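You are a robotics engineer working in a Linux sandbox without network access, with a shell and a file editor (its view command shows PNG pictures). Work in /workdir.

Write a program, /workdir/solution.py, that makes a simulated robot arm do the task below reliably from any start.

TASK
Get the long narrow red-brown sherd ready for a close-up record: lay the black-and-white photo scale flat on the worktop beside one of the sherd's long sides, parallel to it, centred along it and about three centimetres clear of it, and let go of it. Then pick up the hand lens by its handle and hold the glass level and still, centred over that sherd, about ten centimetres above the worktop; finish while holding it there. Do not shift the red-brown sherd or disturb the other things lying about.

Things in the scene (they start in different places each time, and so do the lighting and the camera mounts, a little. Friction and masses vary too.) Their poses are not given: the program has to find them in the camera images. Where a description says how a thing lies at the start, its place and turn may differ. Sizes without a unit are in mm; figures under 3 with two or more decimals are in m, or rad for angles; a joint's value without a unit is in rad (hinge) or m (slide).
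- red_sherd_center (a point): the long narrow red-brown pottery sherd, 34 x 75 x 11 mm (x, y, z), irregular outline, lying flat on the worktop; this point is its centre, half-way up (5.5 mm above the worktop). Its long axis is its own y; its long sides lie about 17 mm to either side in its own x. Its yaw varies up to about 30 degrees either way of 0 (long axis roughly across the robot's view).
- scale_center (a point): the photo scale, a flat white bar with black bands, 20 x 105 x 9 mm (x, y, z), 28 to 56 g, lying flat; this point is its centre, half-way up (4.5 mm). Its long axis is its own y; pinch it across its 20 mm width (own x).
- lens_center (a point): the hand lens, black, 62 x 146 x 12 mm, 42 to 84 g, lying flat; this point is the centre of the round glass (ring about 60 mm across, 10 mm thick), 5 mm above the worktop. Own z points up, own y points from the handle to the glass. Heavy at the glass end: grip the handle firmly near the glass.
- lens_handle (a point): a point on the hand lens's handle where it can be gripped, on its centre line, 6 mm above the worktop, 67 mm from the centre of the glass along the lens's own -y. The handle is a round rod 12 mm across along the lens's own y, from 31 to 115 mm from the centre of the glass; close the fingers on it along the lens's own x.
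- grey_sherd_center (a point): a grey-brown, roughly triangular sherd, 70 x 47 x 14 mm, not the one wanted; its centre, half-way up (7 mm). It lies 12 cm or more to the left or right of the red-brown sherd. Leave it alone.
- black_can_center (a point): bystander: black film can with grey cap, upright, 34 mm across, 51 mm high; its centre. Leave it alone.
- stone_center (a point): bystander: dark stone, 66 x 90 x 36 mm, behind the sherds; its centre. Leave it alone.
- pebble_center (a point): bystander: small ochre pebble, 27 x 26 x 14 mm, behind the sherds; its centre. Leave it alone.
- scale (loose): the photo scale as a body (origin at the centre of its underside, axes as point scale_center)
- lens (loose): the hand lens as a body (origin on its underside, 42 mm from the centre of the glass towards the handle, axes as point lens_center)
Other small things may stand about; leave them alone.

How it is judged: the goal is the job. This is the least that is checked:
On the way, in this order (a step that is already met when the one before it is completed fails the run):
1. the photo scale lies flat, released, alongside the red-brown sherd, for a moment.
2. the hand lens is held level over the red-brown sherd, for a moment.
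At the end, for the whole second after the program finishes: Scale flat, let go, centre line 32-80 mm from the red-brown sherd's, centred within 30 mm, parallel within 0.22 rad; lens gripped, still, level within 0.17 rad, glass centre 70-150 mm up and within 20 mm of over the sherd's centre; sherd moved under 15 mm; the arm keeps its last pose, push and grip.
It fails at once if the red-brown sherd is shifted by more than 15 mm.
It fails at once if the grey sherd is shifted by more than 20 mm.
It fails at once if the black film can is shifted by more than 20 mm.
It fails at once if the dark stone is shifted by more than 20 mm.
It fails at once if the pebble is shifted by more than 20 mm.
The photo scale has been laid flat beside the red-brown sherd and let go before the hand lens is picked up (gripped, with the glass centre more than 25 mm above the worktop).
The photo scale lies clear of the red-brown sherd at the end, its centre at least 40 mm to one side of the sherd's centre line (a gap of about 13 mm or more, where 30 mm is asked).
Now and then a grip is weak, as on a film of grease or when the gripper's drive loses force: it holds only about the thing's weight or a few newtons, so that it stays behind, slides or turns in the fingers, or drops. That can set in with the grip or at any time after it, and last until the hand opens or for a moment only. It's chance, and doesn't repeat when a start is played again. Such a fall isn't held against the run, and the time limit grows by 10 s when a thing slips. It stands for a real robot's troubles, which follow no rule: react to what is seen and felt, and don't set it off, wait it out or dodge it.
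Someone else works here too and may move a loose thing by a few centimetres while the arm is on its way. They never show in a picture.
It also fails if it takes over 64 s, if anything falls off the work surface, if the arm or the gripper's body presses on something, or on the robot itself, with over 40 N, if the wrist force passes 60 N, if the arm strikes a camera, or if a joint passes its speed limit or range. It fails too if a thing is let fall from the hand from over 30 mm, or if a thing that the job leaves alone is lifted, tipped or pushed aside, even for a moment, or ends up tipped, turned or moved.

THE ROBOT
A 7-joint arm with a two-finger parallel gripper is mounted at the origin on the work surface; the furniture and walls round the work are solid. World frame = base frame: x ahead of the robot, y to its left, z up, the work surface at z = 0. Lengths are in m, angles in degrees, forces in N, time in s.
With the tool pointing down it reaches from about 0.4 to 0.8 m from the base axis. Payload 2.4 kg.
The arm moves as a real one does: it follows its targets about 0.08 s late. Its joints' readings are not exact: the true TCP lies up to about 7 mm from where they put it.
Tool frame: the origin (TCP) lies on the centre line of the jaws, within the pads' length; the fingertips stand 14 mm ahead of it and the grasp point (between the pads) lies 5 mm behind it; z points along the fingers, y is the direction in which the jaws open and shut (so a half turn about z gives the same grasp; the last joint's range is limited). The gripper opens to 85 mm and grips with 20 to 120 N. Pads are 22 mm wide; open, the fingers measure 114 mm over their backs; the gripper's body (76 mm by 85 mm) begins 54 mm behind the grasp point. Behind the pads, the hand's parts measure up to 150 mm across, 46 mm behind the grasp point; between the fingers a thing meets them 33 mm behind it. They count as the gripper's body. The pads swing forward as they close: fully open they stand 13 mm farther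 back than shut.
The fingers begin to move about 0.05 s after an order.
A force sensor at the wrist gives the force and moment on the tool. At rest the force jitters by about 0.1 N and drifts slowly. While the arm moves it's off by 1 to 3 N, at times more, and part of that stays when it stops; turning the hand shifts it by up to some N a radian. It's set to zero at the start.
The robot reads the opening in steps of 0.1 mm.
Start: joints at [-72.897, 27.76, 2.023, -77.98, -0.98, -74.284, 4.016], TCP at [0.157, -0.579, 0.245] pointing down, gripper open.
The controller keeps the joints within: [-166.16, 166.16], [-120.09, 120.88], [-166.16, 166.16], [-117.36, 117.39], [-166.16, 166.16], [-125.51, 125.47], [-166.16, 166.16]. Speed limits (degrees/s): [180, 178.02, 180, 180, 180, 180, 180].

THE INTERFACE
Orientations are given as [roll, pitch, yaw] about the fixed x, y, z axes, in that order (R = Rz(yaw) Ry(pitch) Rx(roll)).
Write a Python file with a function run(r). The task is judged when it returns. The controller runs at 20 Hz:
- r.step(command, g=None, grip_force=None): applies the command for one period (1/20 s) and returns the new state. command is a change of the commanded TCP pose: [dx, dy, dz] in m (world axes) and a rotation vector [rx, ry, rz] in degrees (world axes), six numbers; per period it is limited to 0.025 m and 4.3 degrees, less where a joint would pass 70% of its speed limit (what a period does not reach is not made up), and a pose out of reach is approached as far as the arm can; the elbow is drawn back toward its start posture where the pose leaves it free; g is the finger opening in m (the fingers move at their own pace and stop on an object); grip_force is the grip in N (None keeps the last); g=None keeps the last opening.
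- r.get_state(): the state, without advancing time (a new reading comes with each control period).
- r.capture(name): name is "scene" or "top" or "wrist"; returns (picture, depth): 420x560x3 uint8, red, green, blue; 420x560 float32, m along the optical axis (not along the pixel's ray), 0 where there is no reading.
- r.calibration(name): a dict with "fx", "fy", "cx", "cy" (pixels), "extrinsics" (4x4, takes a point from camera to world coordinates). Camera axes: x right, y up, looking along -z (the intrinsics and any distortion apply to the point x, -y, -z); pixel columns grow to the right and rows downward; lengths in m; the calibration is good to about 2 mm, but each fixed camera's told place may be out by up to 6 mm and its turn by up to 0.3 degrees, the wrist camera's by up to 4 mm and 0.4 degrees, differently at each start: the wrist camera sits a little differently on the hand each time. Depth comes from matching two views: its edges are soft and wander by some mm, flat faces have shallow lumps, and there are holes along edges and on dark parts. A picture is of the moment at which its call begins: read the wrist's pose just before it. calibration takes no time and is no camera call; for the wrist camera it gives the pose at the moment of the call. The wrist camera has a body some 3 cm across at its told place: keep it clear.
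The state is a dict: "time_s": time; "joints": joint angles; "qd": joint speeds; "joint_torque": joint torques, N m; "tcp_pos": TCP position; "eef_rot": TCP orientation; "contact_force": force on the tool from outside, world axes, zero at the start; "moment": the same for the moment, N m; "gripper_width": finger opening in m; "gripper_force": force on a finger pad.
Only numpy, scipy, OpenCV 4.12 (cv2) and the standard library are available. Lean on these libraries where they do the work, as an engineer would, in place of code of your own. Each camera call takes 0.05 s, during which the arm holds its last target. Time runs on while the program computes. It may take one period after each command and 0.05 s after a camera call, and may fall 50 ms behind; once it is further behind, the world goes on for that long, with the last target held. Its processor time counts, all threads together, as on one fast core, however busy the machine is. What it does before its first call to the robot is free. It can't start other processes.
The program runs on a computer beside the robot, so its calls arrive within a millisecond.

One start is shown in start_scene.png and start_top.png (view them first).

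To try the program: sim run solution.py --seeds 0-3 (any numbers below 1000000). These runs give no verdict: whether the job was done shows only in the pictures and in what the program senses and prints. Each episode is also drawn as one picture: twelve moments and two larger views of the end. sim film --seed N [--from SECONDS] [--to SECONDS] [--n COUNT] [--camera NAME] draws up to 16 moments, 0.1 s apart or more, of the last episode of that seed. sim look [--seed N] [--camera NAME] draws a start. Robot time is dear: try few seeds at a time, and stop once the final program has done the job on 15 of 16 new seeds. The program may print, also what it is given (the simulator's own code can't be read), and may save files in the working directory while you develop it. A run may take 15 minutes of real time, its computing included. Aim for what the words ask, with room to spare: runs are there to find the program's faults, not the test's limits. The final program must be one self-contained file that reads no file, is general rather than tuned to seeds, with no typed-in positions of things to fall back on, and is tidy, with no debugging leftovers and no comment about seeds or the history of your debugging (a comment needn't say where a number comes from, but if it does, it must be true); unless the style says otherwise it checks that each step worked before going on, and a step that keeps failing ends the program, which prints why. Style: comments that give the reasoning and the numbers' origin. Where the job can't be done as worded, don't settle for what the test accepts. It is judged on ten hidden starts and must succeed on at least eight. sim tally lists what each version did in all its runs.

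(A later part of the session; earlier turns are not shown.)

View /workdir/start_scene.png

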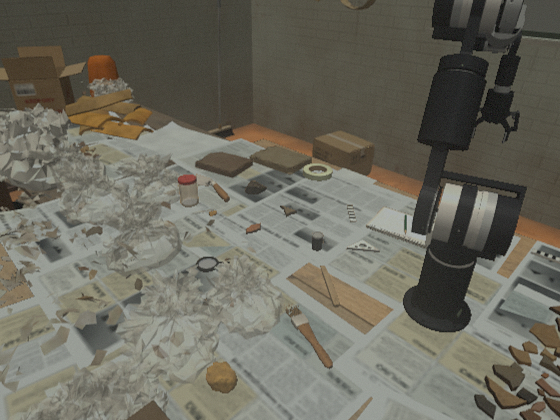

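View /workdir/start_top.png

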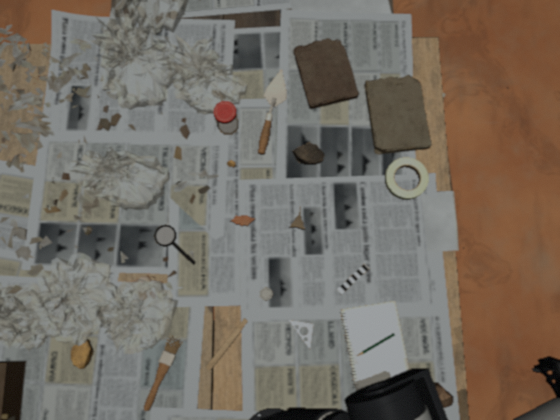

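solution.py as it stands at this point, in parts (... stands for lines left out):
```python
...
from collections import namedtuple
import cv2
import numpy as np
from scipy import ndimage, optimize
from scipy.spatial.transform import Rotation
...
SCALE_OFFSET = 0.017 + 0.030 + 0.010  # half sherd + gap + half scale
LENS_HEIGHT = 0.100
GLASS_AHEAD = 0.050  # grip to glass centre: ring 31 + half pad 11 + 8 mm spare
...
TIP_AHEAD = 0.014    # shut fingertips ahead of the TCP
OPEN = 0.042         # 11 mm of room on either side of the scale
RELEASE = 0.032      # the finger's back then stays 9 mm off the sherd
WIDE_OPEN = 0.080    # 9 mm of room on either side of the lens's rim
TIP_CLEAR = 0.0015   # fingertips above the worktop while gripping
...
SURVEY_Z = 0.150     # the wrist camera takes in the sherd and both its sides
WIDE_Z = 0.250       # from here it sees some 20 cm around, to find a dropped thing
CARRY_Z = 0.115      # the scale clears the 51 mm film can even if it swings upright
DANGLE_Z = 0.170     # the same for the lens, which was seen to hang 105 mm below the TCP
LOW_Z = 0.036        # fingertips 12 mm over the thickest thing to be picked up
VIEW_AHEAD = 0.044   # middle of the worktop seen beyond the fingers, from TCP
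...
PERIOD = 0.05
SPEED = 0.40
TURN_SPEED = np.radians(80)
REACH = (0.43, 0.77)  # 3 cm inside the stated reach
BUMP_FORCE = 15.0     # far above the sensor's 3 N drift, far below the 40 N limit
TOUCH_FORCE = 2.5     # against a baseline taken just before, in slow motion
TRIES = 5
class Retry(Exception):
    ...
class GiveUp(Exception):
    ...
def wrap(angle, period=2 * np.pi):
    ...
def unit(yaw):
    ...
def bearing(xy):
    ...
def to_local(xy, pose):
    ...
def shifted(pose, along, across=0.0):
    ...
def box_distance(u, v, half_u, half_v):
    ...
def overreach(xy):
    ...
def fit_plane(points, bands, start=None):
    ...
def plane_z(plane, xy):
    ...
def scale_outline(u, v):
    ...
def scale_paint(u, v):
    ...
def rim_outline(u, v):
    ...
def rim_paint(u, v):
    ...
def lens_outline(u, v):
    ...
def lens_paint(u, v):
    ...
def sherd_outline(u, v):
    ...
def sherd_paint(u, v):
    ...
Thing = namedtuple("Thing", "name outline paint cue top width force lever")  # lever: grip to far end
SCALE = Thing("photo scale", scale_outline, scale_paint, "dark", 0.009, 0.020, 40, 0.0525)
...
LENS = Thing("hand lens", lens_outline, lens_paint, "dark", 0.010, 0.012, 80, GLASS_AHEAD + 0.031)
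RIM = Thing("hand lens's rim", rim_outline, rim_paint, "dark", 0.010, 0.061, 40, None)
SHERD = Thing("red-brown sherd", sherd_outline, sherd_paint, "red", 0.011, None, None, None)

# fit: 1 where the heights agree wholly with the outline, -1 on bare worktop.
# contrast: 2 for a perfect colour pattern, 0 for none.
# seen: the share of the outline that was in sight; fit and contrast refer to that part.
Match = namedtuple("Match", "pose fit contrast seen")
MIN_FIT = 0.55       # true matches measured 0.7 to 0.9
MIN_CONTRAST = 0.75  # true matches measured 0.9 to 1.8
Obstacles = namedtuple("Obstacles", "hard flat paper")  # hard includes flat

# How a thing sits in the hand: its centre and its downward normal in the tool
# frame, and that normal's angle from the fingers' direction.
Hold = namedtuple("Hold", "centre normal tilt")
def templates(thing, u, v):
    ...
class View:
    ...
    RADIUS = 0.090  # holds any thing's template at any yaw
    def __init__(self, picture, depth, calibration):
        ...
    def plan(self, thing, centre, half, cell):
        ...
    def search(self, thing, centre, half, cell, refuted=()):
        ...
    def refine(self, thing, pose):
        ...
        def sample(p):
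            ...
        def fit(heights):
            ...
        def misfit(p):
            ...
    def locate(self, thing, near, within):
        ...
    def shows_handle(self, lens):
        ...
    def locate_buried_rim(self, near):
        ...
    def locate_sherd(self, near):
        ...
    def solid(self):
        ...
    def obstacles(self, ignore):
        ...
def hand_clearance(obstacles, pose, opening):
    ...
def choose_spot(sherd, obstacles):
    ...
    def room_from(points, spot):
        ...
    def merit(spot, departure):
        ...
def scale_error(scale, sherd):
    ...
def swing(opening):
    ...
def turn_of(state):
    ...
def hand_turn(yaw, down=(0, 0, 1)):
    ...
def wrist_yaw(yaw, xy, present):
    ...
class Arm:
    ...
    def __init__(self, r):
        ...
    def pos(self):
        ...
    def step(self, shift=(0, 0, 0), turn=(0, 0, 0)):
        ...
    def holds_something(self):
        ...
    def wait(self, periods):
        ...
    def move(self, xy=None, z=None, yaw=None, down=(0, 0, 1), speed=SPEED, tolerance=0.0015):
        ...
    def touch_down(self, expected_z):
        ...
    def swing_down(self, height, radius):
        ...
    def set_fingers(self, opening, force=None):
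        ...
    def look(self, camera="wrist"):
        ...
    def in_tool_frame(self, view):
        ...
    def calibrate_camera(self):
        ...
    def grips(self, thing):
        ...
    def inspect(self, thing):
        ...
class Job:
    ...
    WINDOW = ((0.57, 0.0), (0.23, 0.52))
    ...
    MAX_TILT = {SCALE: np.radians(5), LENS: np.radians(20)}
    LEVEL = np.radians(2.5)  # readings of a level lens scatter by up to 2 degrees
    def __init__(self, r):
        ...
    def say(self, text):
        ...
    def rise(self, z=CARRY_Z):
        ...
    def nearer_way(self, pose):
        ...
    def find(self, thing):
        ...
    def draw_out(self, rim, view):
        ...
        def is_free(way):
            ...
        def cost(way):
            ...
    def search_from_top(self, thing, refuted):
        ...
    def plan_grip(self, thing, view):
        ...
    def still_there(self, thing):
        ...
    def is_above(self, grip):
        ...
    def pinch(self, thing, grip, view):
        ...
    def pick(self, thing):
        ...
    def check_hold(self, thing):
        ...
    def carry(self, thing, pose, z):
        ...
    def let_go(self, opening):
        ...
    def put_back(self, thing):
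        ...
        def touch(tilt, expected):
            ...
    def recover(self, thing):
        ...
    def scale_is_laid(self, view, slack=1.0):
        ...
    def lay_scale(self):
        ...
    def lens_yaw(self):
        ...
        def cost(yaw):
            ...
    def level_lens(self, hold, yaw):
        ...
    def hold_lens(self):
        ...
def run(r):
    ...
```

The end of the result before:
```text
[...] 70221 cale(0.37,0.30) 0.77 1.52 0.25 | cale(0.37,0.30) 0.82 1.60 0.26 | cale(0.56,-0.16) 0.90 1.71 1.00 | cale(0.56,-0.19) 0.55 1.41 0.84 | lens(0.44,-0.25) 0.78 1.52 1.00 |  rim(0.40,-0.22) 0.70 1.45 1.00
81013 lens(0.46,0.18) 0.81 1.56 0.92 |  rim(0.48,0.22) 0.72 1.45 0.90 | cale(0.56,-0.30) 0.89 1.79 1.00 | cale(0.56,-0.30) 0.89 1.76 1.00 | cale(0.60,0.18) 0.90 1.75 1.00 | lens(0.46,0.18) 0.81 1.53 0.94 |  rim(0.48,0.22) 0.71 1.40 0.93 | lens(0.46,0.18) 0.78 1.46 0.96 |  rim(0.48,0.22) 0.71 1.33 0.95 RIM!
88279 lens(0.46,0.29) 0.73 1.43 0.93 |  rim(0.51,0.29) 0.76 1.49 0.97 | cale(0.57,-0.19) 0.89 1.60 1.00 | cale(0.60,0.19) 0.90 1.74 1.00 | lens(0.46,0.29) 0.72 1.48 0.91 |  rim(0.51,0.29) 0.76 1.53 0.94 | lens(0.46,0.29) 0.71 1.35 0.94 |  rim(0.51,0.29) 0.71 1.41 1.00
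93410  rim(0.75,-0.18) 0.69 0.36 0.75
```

```bash
cd /workdir; sed -i 's/^MIN_CONTRAST = .*/MIN_CONTRAST = 0.85  # true matches measured 1.1 to 1.8, the stone 0.4/; s/# true matches measured 0.7 to 0.9/# true matches measured 0.63 to 0.9/' solution.py; cat solution.py devtail.py > dev.py; sim run dev.py --seeds 401,304,213 | grep -v -e locate_sh -e calib -e touch_d
```

```text
seed 401: ran (33.43 s, 0.88 s of it while the program computed)
  peaks (forces smoothed over 0.04 s; joint_speed as a share of its limit): {'wrist_N': 10.66, 'joint_speed': 0.35}; upsets: ['scale was moved 19 mm at 2.4 s']
  printed:
           refine ('photo scale', [0.5965, -0.2417, 3.8868], 0.87, 1.59, 0.97)
           refine ('photo scale', [0.5968, -0.2422, 3.8878], 0.86, 1.67, 0.99)
           refine ('photo scale', [0.5965, -0.2423, 3.8901], 0.86, 1.73, 0.93)
           inspect (10.2, 0.018407999999999997, 41, ([0.4, 0.6, 4.5], 0.6))
           inspect (11.7, 0.018407999999999997, 41, ([0.4, 0.3, 4.5], 0.3))
           refine ('photo scale', [0.605, -0.0161, 4.5369], 0.89, 1.59, 0.99)
     15.9 s  scale is off by 0.0 mm across, 0.2 mm along, 0.7 degrees
           refine ('hand lens', [0.4079, 0.3368, 3.5151], 0.75, 1.66, 0.13)
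           refine ('hand lens', [0.4105, 0.3369, 3.516], 0.65, 1.63, 0.08)
           refine ('hand lens', [0.4118, 0.3348, 3.5206], -1.16, 0.0, 0.0)
           inspect (27.6, 0.00832, 78, ([52.0, 0.9, 6.2], 0.1))
           inspect (30.8, 0.00832, 78, ([51.8, 0.8, 6.3], 0.3))
           inspect (31.6, 0.00832, 78, ([52.0, 1.0, 6.3], 0.2))
     31.6 s  glass is off by 1.0 mm, 0.2 degrees
           refine ('photo scale', [0.6056, -0.0148, 4.5397], 0.9, 1.76, 0.99)
     31.6 s  scale is off by 0.3 mm across, 1.6 mm along, 0.9 degrees
           inspect (32.0, 0.00832, 78, ([51.8, 0.8, 6.3], 0.3))
     32.0 s  glass is off by 1.1 mm, 0.3 degrees
     32.0 s  done
    log 93410
seed 304: ran (39.31 s, 1.56 s of it while the program computed)
  peaks (forces smoothed over 0.04 s; joint_speed as a share of its limit): {'wrist_N': 16.83, 'joint_speed': 0.34}
  printed:
           refine ('photo scale', [0.4169, -0.3747, 0.465], 0.9, 1.37, 1.0)
           refine ('photo scale', [0.4169, -0.3753, 0.4665], 0.89, 1.33, 1.0)
           refine ('photo scale', [0.4169, -0.3755, 0.4624], 0.9, 1.31, 0.93)
           inspect (10.3, 0.018407999999999997, 41, ([1.1, -0.1, 6.7], 0.4))
           inspect (12.7, 0.018407999999999997, 41, ([1.0, -0.2, 6.6], 0.6))
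           refine ('photo scale', [0.4424, -0.0065, 1.4579], 0.9, 1.59, 1.0)
     16.5 s  scale is off by 0.5 mm across, 0.7 mm along, 0.3 degrees
           refine ('hand lens', [0.3535, 0.3154, 4.9503], 0.79, 1.21, 0.43)
           refine ('hand lens', [0.4645, 0.2131, 4.6069], -0.68, 1.03, 0.0)
           refine ('hand lens', [0.3637, 0.3169, 4.719], 0.79, 1.14, 0.4)
           refine ("hand lens's rim", [0.3641, 0.2668, 0.0626], 0.78, 1.13, 0.54)
     20.4 s  the hand lens's handle is hidden: sliding the lens out
           refine ("hand lens's rim", [0.3666, 0.2667, -1.217], 0.76, 1.12, 0.95)
           refine ("hand lens's rim", [0.3667, 0.267, -1.1927], 0.76, 1.09, 0.98)
           refine ('hand lens', [0.3945, 0.2611, 4.5252], 0.8, 1.39, 0.99)
           refine ('hand lens', [0.3942, 0.2616, 4.5257], 0.79, 1.39, 0.99)
           refine ('hand lens', [0.3947, 0.2612, 4.5254], 0.79, 1.45, 0.99)
           refine ('hand lens', [0.395, 0.2611, 4.5261], 0.79, 1.53, 0.94)
           inspect (35.0, 0.008216, 78, ([50.5, 0.2, 9.2], 0.8))
           inspect (36.7, 0.008216, 78, ([50.5, 0.3, 9.2], 0.8))
           inspect (37.4, 0.008216, 78, ([50.5, 0.2, 9.2], 0.9))
     37.4 s  glass is off by 1.1 mm, 0.9 degrees
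           refine ('photo scale', [0.4421, -0.0062, 1.46], 0.9, 1.63, 0.94)
     37.5 s  scale is off by 0.8 mm across, 1.0 mm along, 0.2 degrees
           inspect (37.9, 0.008216, 78, ([50.8, 0.0, 9.2], 1.0))
     37.9 s  glass is off by 1.0 mm, 1.0 degrees
     37.9 s  done
    log 5557
seed 213: ran (28.92 s, 0.92 s of it while the program computed)
  peaks (forces smoothed over 0.04 s; joint_speed as a share of its limit): {'wrist_N': 13.04, 'joint_speed': 0.46}
  printed:
           refine ('photo scale', [0.3694, 0.2976, 3.2241], 0.8, 1.56, 0.26)
           refine ('photo scale', [0.3697, 0.2989, 3.1876], 0.77, 1.57, 0.29)
           refine ('photo scale', [0.3696, 0.2988, 3.1919], 0.75, 1.55, 0.31)
           inspect (10.2, 0.018407999999999997, 41, ([-0.5, -0.5, 7.5], 0.3))
           inspect (13.4, 0.018407999999999997, 41, ([-0.4, -0.0, 7.5], 0.3))
           refine ('photo scale', [0.5645, -0.1557, 4.4021], 0.9, 1.72, 1.0)
     17.5 s  scale is off by 1.1 mm across, 0.9 mm along, 0.1 degrees
           refine ('hand lens', [0.4397, -0.2489, 2.4941], 0.77, 1.53, 1.0)
           refine ('hand lens', [0.4399, -0.2495, 2.4931], 0.77, 1.58, 1.0)
           refine ('hand lens', [0.44, -0.2498, 2.4939], 0.77, 1.57, 0.95)
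           inspect (24.7, 0.00832, 78, ([49.0, 0.0, 9.2], 0.1))
           inspect (26.1, 0.00832, 78, ([49.0, 0.0, 9.3], 0.2))
           inspect (26.9, 0.00832, 78, ([48.8, 0.0, 9.3], 0.1))
     26.9 s  glass is off by 0.6 mm, 0.1 degrees
           refine ('photo scale', [0.564, -0.1559, 4.4016], 0.9, 1.78, 1.0)
     26.9 s  scale is off by 1.6 mm across, 1.1 mm along, 0.1 degrees
           inspect (27.5, 0.00832, 78, ([49.0, 0.0, 9.3], 0.3))
     27.5 s  glass is off by 1.3 mm, 0.4 degrees
     27.5 s  done
    log 70221
seed 213 drawn, picture: /workdir/pics/film_111_213.png
seed 304 drawn, picture: /workdir/pics/film_111_304.png
seed 401 drawn, picture: /workdir/pics/film_111_401.png
3 run
```

```bash
cd /workdir; awk 'length>112' solution.py; md5sum solution.py; sim run solution.py --seeds 500-507 | grep -v -e printed -e drawn
```

```text
9189bce0d9305e55956d5f6d79e839de  solution.py
seed 500: ran (30.17 s, 0.92 s of it while the program computed)
  peaks (forces smoothed over 0.04 s; joint_speed as a share of its limit): {'wrist_N': 13.25, 'joint_speed': 0.53}; upsets: ['scale was moved 22 mm at 2.0 s']
     17.2 s  scale is off by 0.8 mm across, 0.1 mm along, 0.4 degrees
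     28.4 s  glass is off by 1.3 mm, 0.4 degrees
     28.4 s  scale is off by 0.7 mm across, 1.7 mm along, 0.3 degrees
     28.8 s  glass is off by 0.8 mm, 0.6 degrees
     28.8 s  done
seed 501: ran (36.73 s, 1.02 s of it while the program computed)
  peaks (forces smoothed over 0.04 s; joint_speed as a share of its limit): {'wrist_N': 15.5, 'joint_speed': 0.29}
     17.4 s  scale is off by 2.4 mm across, 6.1 mm along, 4.8 degrees
     24.4 s  the load has slipped out of the fingers
     35.0 s  glass is off by 1.6 mm, 0.7 degrees
     35.0 s  scale is off by 2.5 mm across, 6.7 mm along, 4.7 degrees
     35.4 s  glass is off by 0.7 mm, 0.7 degrees
     35.4 s  done
seed 502: ran (33.83 s, 1.08 s of it while the program computed)
  peaks (forces smoothed over 0.04 s; joint_speed as a share of its limit): {'wrist_N': 10.42, 'joint_speed': 0.45}; upsets: ['scale was moved 20 mm at 2.0 s']
     15.3 s  scale is off by 0.2 mm across, 0.5 mm along, 0.3 degrees
     22.2 s  the load has slipped out of the fingers
     32.1 s  glass is off by 1.0 mm, 1.0 degrees
     32.1 s  scale is off by 0.6 mm across, 1.2 mm along, 0.3 degrees
     32.5 s  glass is off by 1.0 mm, 0.8 degrees
     32.5 s  done
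seed 503: ran (32.92 s, 1.07 s of it while the program computed)
  peaks (forces smoothed over 0.04 s; joint_speed as a share of its limit): {'wrist_N': 9.29, 'joint_speed': 0.51}
     13.7 s  scale is off by 4.6 mm across, 0.3 mm along, 0.5 degrees
     20.4 s  the load has slipped out of the fingers
     30.9 s  glass is off by 1.4 mm, 0.4 degrees
     31.0 s  scale is off by 4.9 mm across, 0.1 mm along, 0.2 degrees
     31.6 s  glass is off by 1.2 mm, 0.2 degrees
     31.6 s  done
seed 504: ran (25.77 s, 0.82 s of it while the program computed)
  peaks (forces smoothed over 0.04 s; joint_speed as a share of its limit): {'wrist_N': 11.47, 'joint_speed': 0.42}
     14.3 s  scale is off by 1.5 mm across, 0.5 mm along, 0.0 degrees
     24.0 s  glass is off by 1.1 mm, 0.8 degrees
     24.1 s  scale is off by 1.7 mm across, 0.8 mm along, 0.2 degrees
     24.4 s  glass is off by 0.5 mm, 0.5 degrees
     24.4 s  done
seed 505: ran (29.99 s, 0.89 s of it while the program computed)
  peaks (forces smoothed over 0.04 s; joint_speed as a share of its limit): {'wrist_N': 12.66, 'joint_speed': 0.27}
     18.1 s  scale is off by 0.3 mm across, 1.4 mm along, 0.2 degrees
     28.2 s  glass is off by 1.0 mm, 1.1 degrees
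     28.3 s  scale is off by 0.9 mm across, 8.5 mm along, 0.1 degrees
     28.6 s  glass is off by 1.4 mm, 1.3 degrees
     28.6 s  done
seed 506: ran (28.58 s, 0.98 s of it while the program computed)
  peaks (forces smoothed over 0.04 s; joint_speed as a share of its limit): {'wrist_N': 14.39, 'joint_speed': 0.51}; upsets: ['scale was moved 34 mm at 2.1 s']
     15.3 s  scale is off by 1.4 mm across, 0.9 mm along, 0.3 degrees
     26.8 s  glass is off by 1.4 mm, 0.5 degrees
     26.9 s  scale is off by 0.1 mm across, 2.2 mm along, 0.1 degrees
     27.2 s  glass is off by 1.4 mm, 0.9 degrees
     27.2 s  done
seed 507: ran (26.54 s, 0.84 s of it while the program computed)
  peaks (forces smoothed over 0.04 s; joint_speed as a share of its limit): {'wrist_N': 11.94, 'joint_speed': 0.29}
     14.9 s  scale is off by 0.5 mm across, 1.0 mm along, 0.1 degrees
     24.8 s  glass is off by 1.2 mm, 0.9 degrees
     24.9 s  scale is off by 0.3 mm across, 0.9 mm along, 0.1 degrees
     25.2 s  glass is off by 1.3 mm, 0.5 degrees
     25.2 s  done
8 run
```

```bash
cd /workdir; sim run solution.py --seeds 508-515 | grep -v -e printed -e drawn; python3 - <<'E'
import cv2,glob,numpy as np
T=[]
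for s in range(500,516):
    im=cv2.imread(glob.glob(f'pics/film_*_{s}.png')[0]); a=cv2.resize(im[675:,:600],(480,360),interpolation=cv2.INTER_AREA); cv2.putText(a,str(s),(5,40),0,.9,(0,0,255),2); T.append(a)
cv2.imwrite('a.png',np.vstack([np.hstack(T[i:i+4]) for i in range(0,16,4)]))
E
sim film --seed 501 --from 13 --to 17.5 --n 12 --camera wrist
```

View /workdir/a.png

```text
seed 508: ran (35.8 s, 1.2 s of it while the program computed)
  peaks (forces smoothed over 0.04 s; joint_speed as a share of its limit): {'wrist_N': 10.7, 'joint_speed': 0.34}; upsets: ['scale was moved 34 mm at 1.9 s']
     17.2 s  scale is off by 1.5 mm across, 0.5 mm along, 0.5 degrees
     24.2 s  the load has slipped out of the fingers
     34.0 s  glass is off by 1.6 mm, 1.1 degrees
     34.1 s  scale is off by 0.9 mm across, 0.2 mm along, 0.5 degrees
     34.5 s  glass is off by 0.5 mm, 1.0 degrees
     34.5 s  done
seed 509: ran (31.77 s, 0.88 s of it while the program computed)
  peaks (forces smoothed over 0.04 s; joint_speed as a share of its limit): {'wrist_N': 17.53, 'joint_speed': 0.37}
     17.3 s  scale is off by 1.0 mm across, 0.4 mm along, 0.1 degrees
     30.1 s  glass is off by 1.3 mm, 0.7 degrees
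     30.1 s  scale is off by 0.9 mm across, 1.5 mm along, 0.1 degrees
     30.4 s  glass is off by 1.1 mm, 0.4 degrees
     30.4 s  done
seed 510: ran (28.67 s, 0.87 s of it while the program computed)
  peaks (forces smoothed over 0.04 s; joint_speed as a share of its limit): {'wrist_N': 12.78, 'joint_speed': 0.53}
     15.9 s  scale is off by 0.7 mm across, 0.1 mm along, 0.8 degrees
     26.9 s  glass is off by 1.2 mm, 0.3 degrees
     26.9 s  scale is off by 3.1 mm across, 0.0 mm along, 0.7 degrees
     27.3 s  glass is off by 0.9 mm, 0.3 degrees
     27.3 s  done
seed 511: ran (33.57 s, 0.92 s of it while the program computed)
  peaks (forces smoothed over 0.04 s; joint_speed as a share of its limit): {'wrist_N': 13.98, 'joint_speed': 0.43}
     17.3 s  scale is off by 0.2 mm across, 0.2 mm along, 0.2 degrees
     31.8 s  glass is off by 0.8 mm, 0.1 degrees
     31.9 s  scale is off by 1.1 mm across, 0.1 mm along, 0.2 degrees
     32.2 s  glass is off by 0.9 mm, 0.4 degrees
     32.2 s  done
seed 512: ran (31.14 s, 0.84 s of it while the program computed)
  peaks (forces smoothed over 0.04 s; joint_speed as a share of its limit): {'wrist_N': 14.94, 'joint_speed': 0.35}
     17.0 s  scale is off by 1.1 mm across, 0.8 mm along, 0.4 degrees
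     29.4 s  glass is off by 1.6 mm, 0.7 degrees
     29.4 s  scale is off by 0.5 mm across, 0.3 mm along, 0.4 degrees
     29.8 s  glass is off by 1.2 mm, 0.7 degrees
     29.8 s  done
seed 513: ran (31.83 s, 1.03 s of it while the program computed)
  peaks (forces smoothed over 0.04 s; joint_speed as a share of its limit): {'wrist_N': 11.74, 'joint_speed': 0.52}; upsets: ['scale was moved 31 mm at 2.3 s']
     17.5 s  scale is off by 0.9 mm across, 0.1 mm along, 0.5 degrees
     30.1 s  glass is off by 1.1 mm, 0.4 degrees
     30.1 s  scale is off by 2.1 mm across, 0.2 mm along, 0.4 degrees
     30.5 s  glass is off by 1.3 mm, 0.1 degrees
     30.5 s  done
seed 514: ran (29.01 s, 0.91 s of it while the program computed)
  peaks (forces smoothed over 0.04 s; joint_speed as a share of its limit): {'wrist_N': 10.11, 'joint_speed': 0.31}
     17.0 s  scale is off by 5.0 mm across, 10.4 mm along, 0.0 degrees
     27.2 s  glass is off by 1.2 mm, 0.9 degrees
     27.3 s  scale is off by 5.1 mm across, 10.2 mm along, 0.3 degrees
     27.7 s  glass is off by 1.3 mm, 0.9 degrees
     27.7 s  done
seed 515: ran (38.14 s, 1.39 s of it while the program computed)
  peaks (forces smoothed over 0.04 s; joint_speed as a share of its limit): {'wrist_N': 13.3, 'joint_speed': 0.47}
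     15.4 s  scale is off by 1.1 mm across, 9.3 mm along, 0.4 degrees
     19.4 s  the hand lens's handle is hidden: sliding the lens out
     36.4 s  glass is off by 1.2 mm, 0.6 degrees
     36.4 s  scale is off by 3.7 mm across, 9.4 mm along, 0.5 degrees
     36.8 s  glass is off by 0.4 mm, 0.6 degrees
     36.8 s  done
8 run
picture: /workdir/pics/part_3_501.png
```

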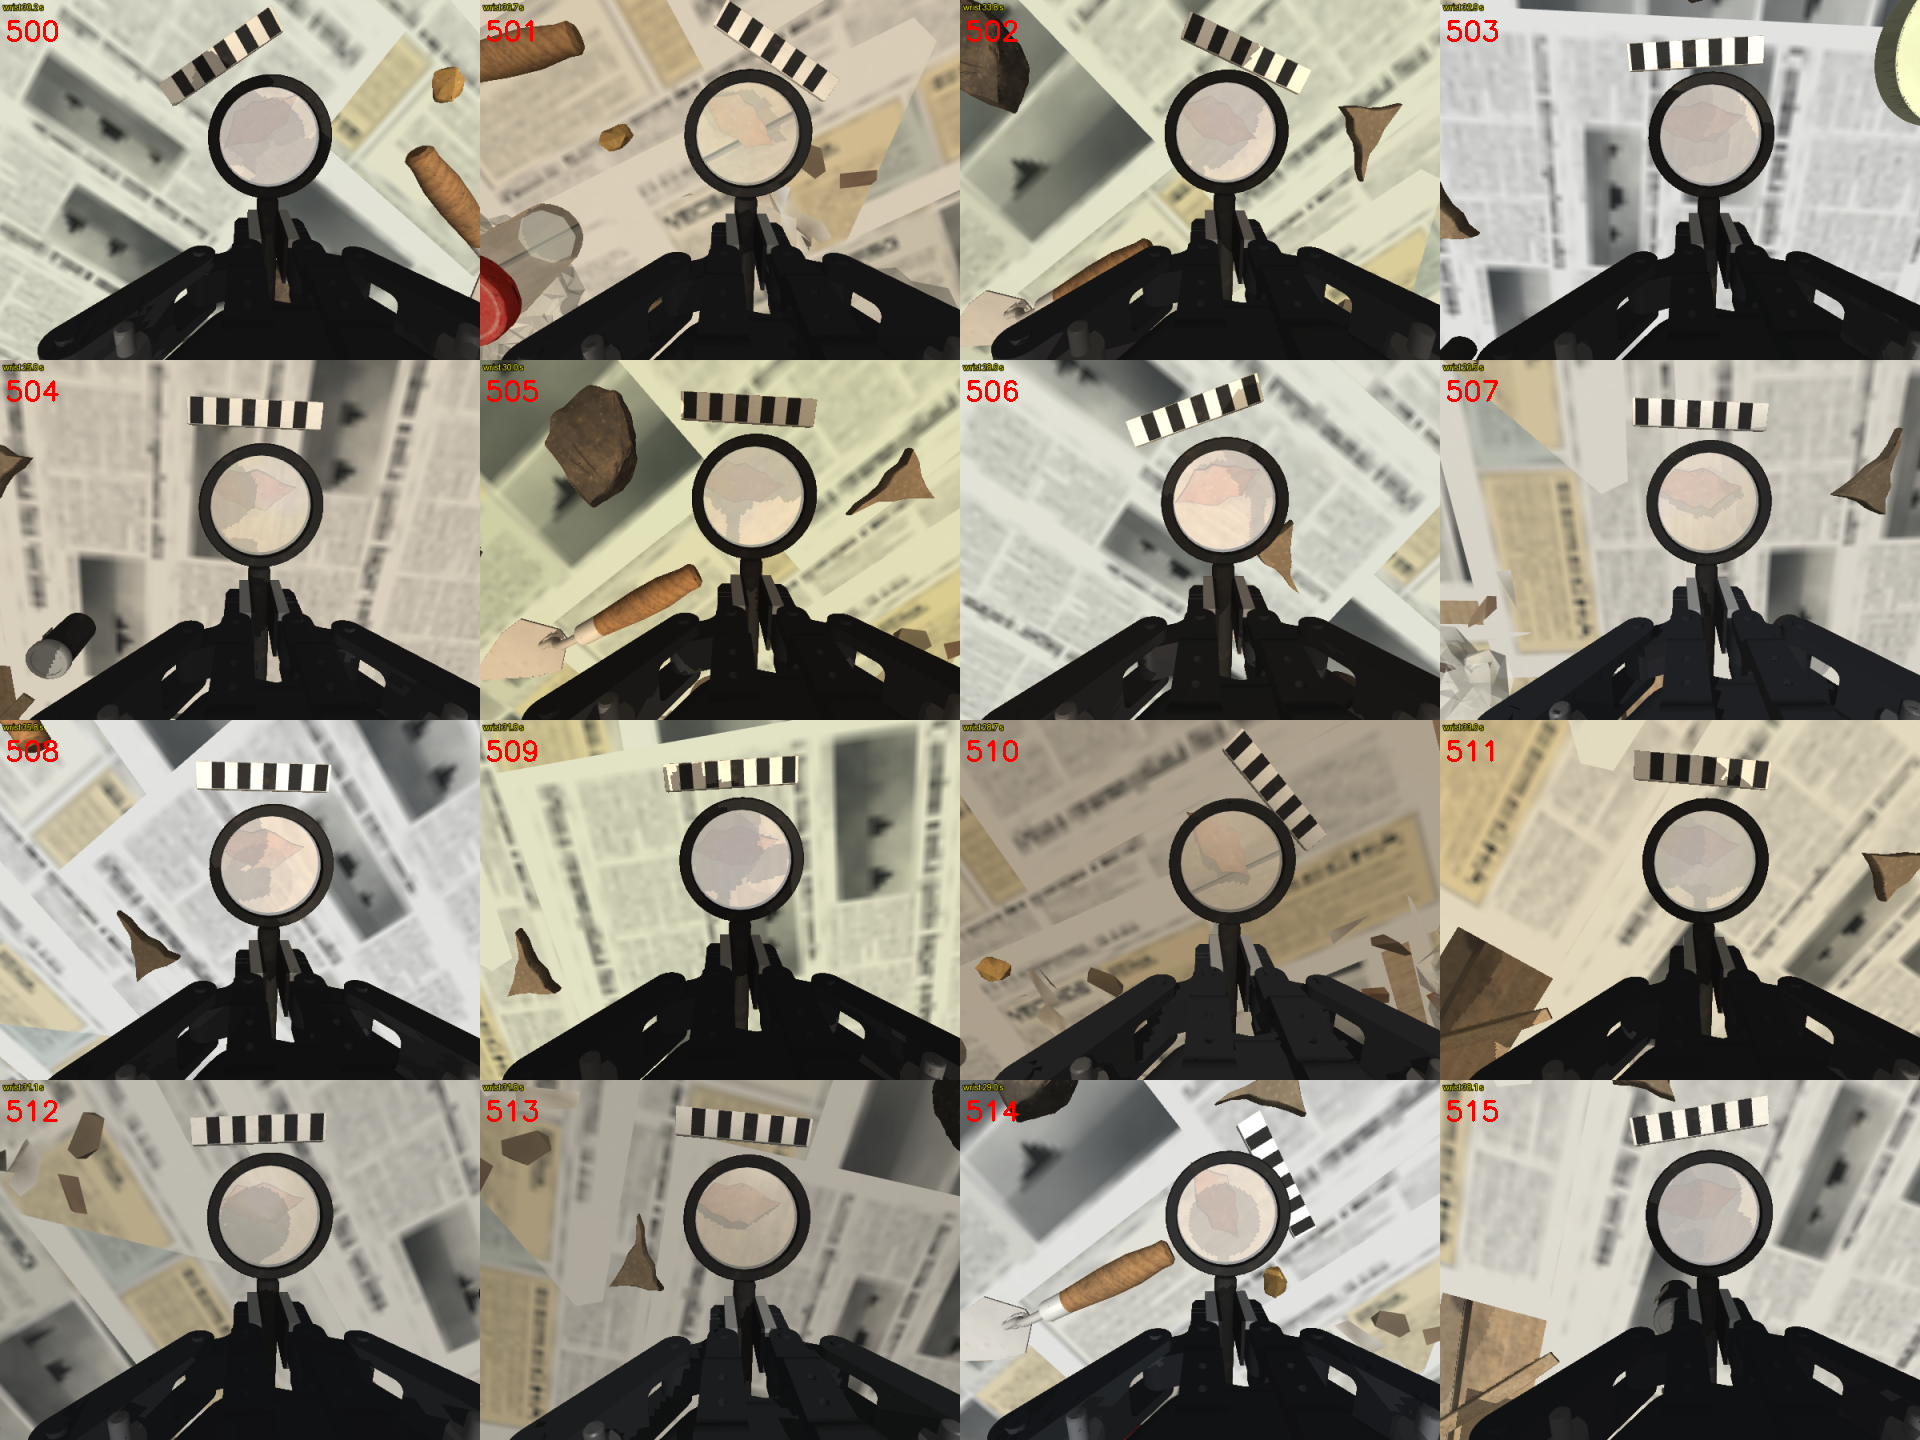

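View /workdir/pics/part_3_501.png

```bash
cd /workdir; sim tally solution.py | tail -12; md5sum solution.py; grep -n -i -E "seed|debug|pickle|open\(" solution.py; sed -n 1,20p solution.py; rm -rf d old dev*.py e[0-9]*.py t[0-9].py v*.py probe*.py ed.py inj.py sol_v1.py o.txt a.png b.png c?.png __pycache__; ls
```

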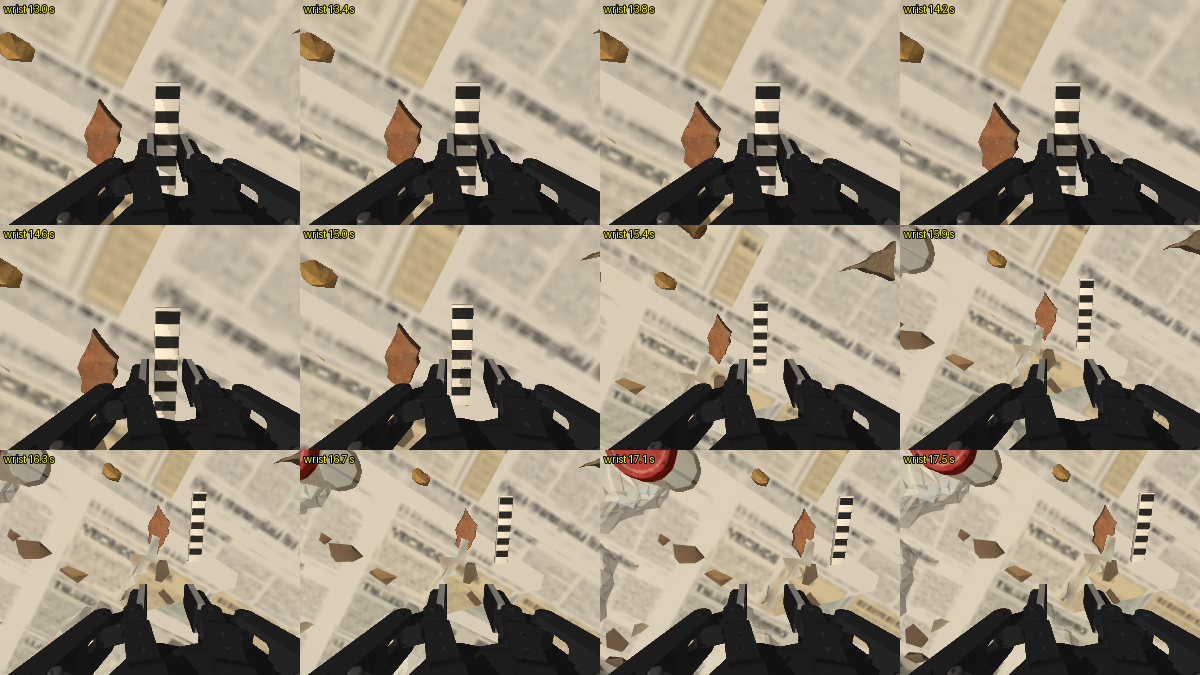

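```text
version 19, dev_t2.py: 1 runs, on seeds 12; peak wrist force 14 N, highest fall 0 mm, largest shift of a thing to be left alone 0 mm
version 20, dev_ldrop.py: 2 runs, on seeds 1,19; peak wrist force 15 N, highest fall 95 mm, largest shift of a thing to be left alone 1 mm
version 21, solution.py: 8 runs, on seeds 100-107; peak wrist force 17 N, highest fall 0 mm, largest shift of a thing to be left alone 0 mm
version 22, dev.py: 3 runs, on seeds 100,102,105; peak wrist force 13 N, highest fall 0 mm, largest shift of a thing to be left alone 0 mm
version 23, dev.py: 6 runs, on seeds 100,102,105,211,213,219; peak wrist force 16 N, highest fall 2 mm, largest shift of a thing to be left alone 0 mm
version 24, solution.py: 8 runs, on seeds 300-307; peak wrist force 16 N, highest fall 0 mm, largest shift of a thing to be left alone 0 mm
version 25, dev2.py: 1 runs, on seeds 304; peak wrist force 1 N, highest fall 0 mm, largest shift of a thing to be left alone 0 mm
version 26, dev.py: 1 runs, on seeds 304; peak wrist force 18 N, highest fall 0 mm, largest shift of a thing to be left alone 0 mm
version 27, solution.py: 8 runs, on seeds 400-407; peak wrist force 15 N, highest fall 0 mm, largest shift of a thing to be left alone 119 mm
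version 28, dev2.py: 1 runs, on seeds 401; peak wrist force 2 N, highest fall 0 mm, largest shift of a thing to be left alone 0 mm
version 29, dev.py: 3 runs, on seeds 213,304,401; peak wrist force 17 N, highest fall 0 mm, largest shift of a thing to be left alone 0 mm
version 30, solution.py as it stands: 16 runs, on seeds 500-515; peak wrist force 18 N, highest fall 6 mm, largest shift of a thing to be left alone 0 mm
9189bce0d9305e55956d5f6d79e839de  solution.py
"""Lay the photo scale beside the red-brown sherd, then hold the hand lens over it.

The top camera (3 mm a pixel, about 1 cm out) only says where to look. Every
pose that the hand acts on comes from the wrist camera, so that the arm's own
error of up to 7 mm is common to seeing and reaching, and cancels. Height is
found by touching the worktop. Each grip and each result is checked in a
picture and done again if it is not right.

Lengths are in m and angles in rad. A flat pose is (x, y, yaw), with yaw along
the thing's long axis. The hand points down; its yaw is that of tool x, the
side on which the wrist camera sits.
"""
from collections import namedtuple

import cv2
import numpy as np
from scipy import ndimage, optimize
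from scipy.spatial.transform import Rotation

cv2.setNumThreads(1)  # all threads count as robot time, so more gain nothing
pics
solution.py
start_scene.png
start_top.png
```

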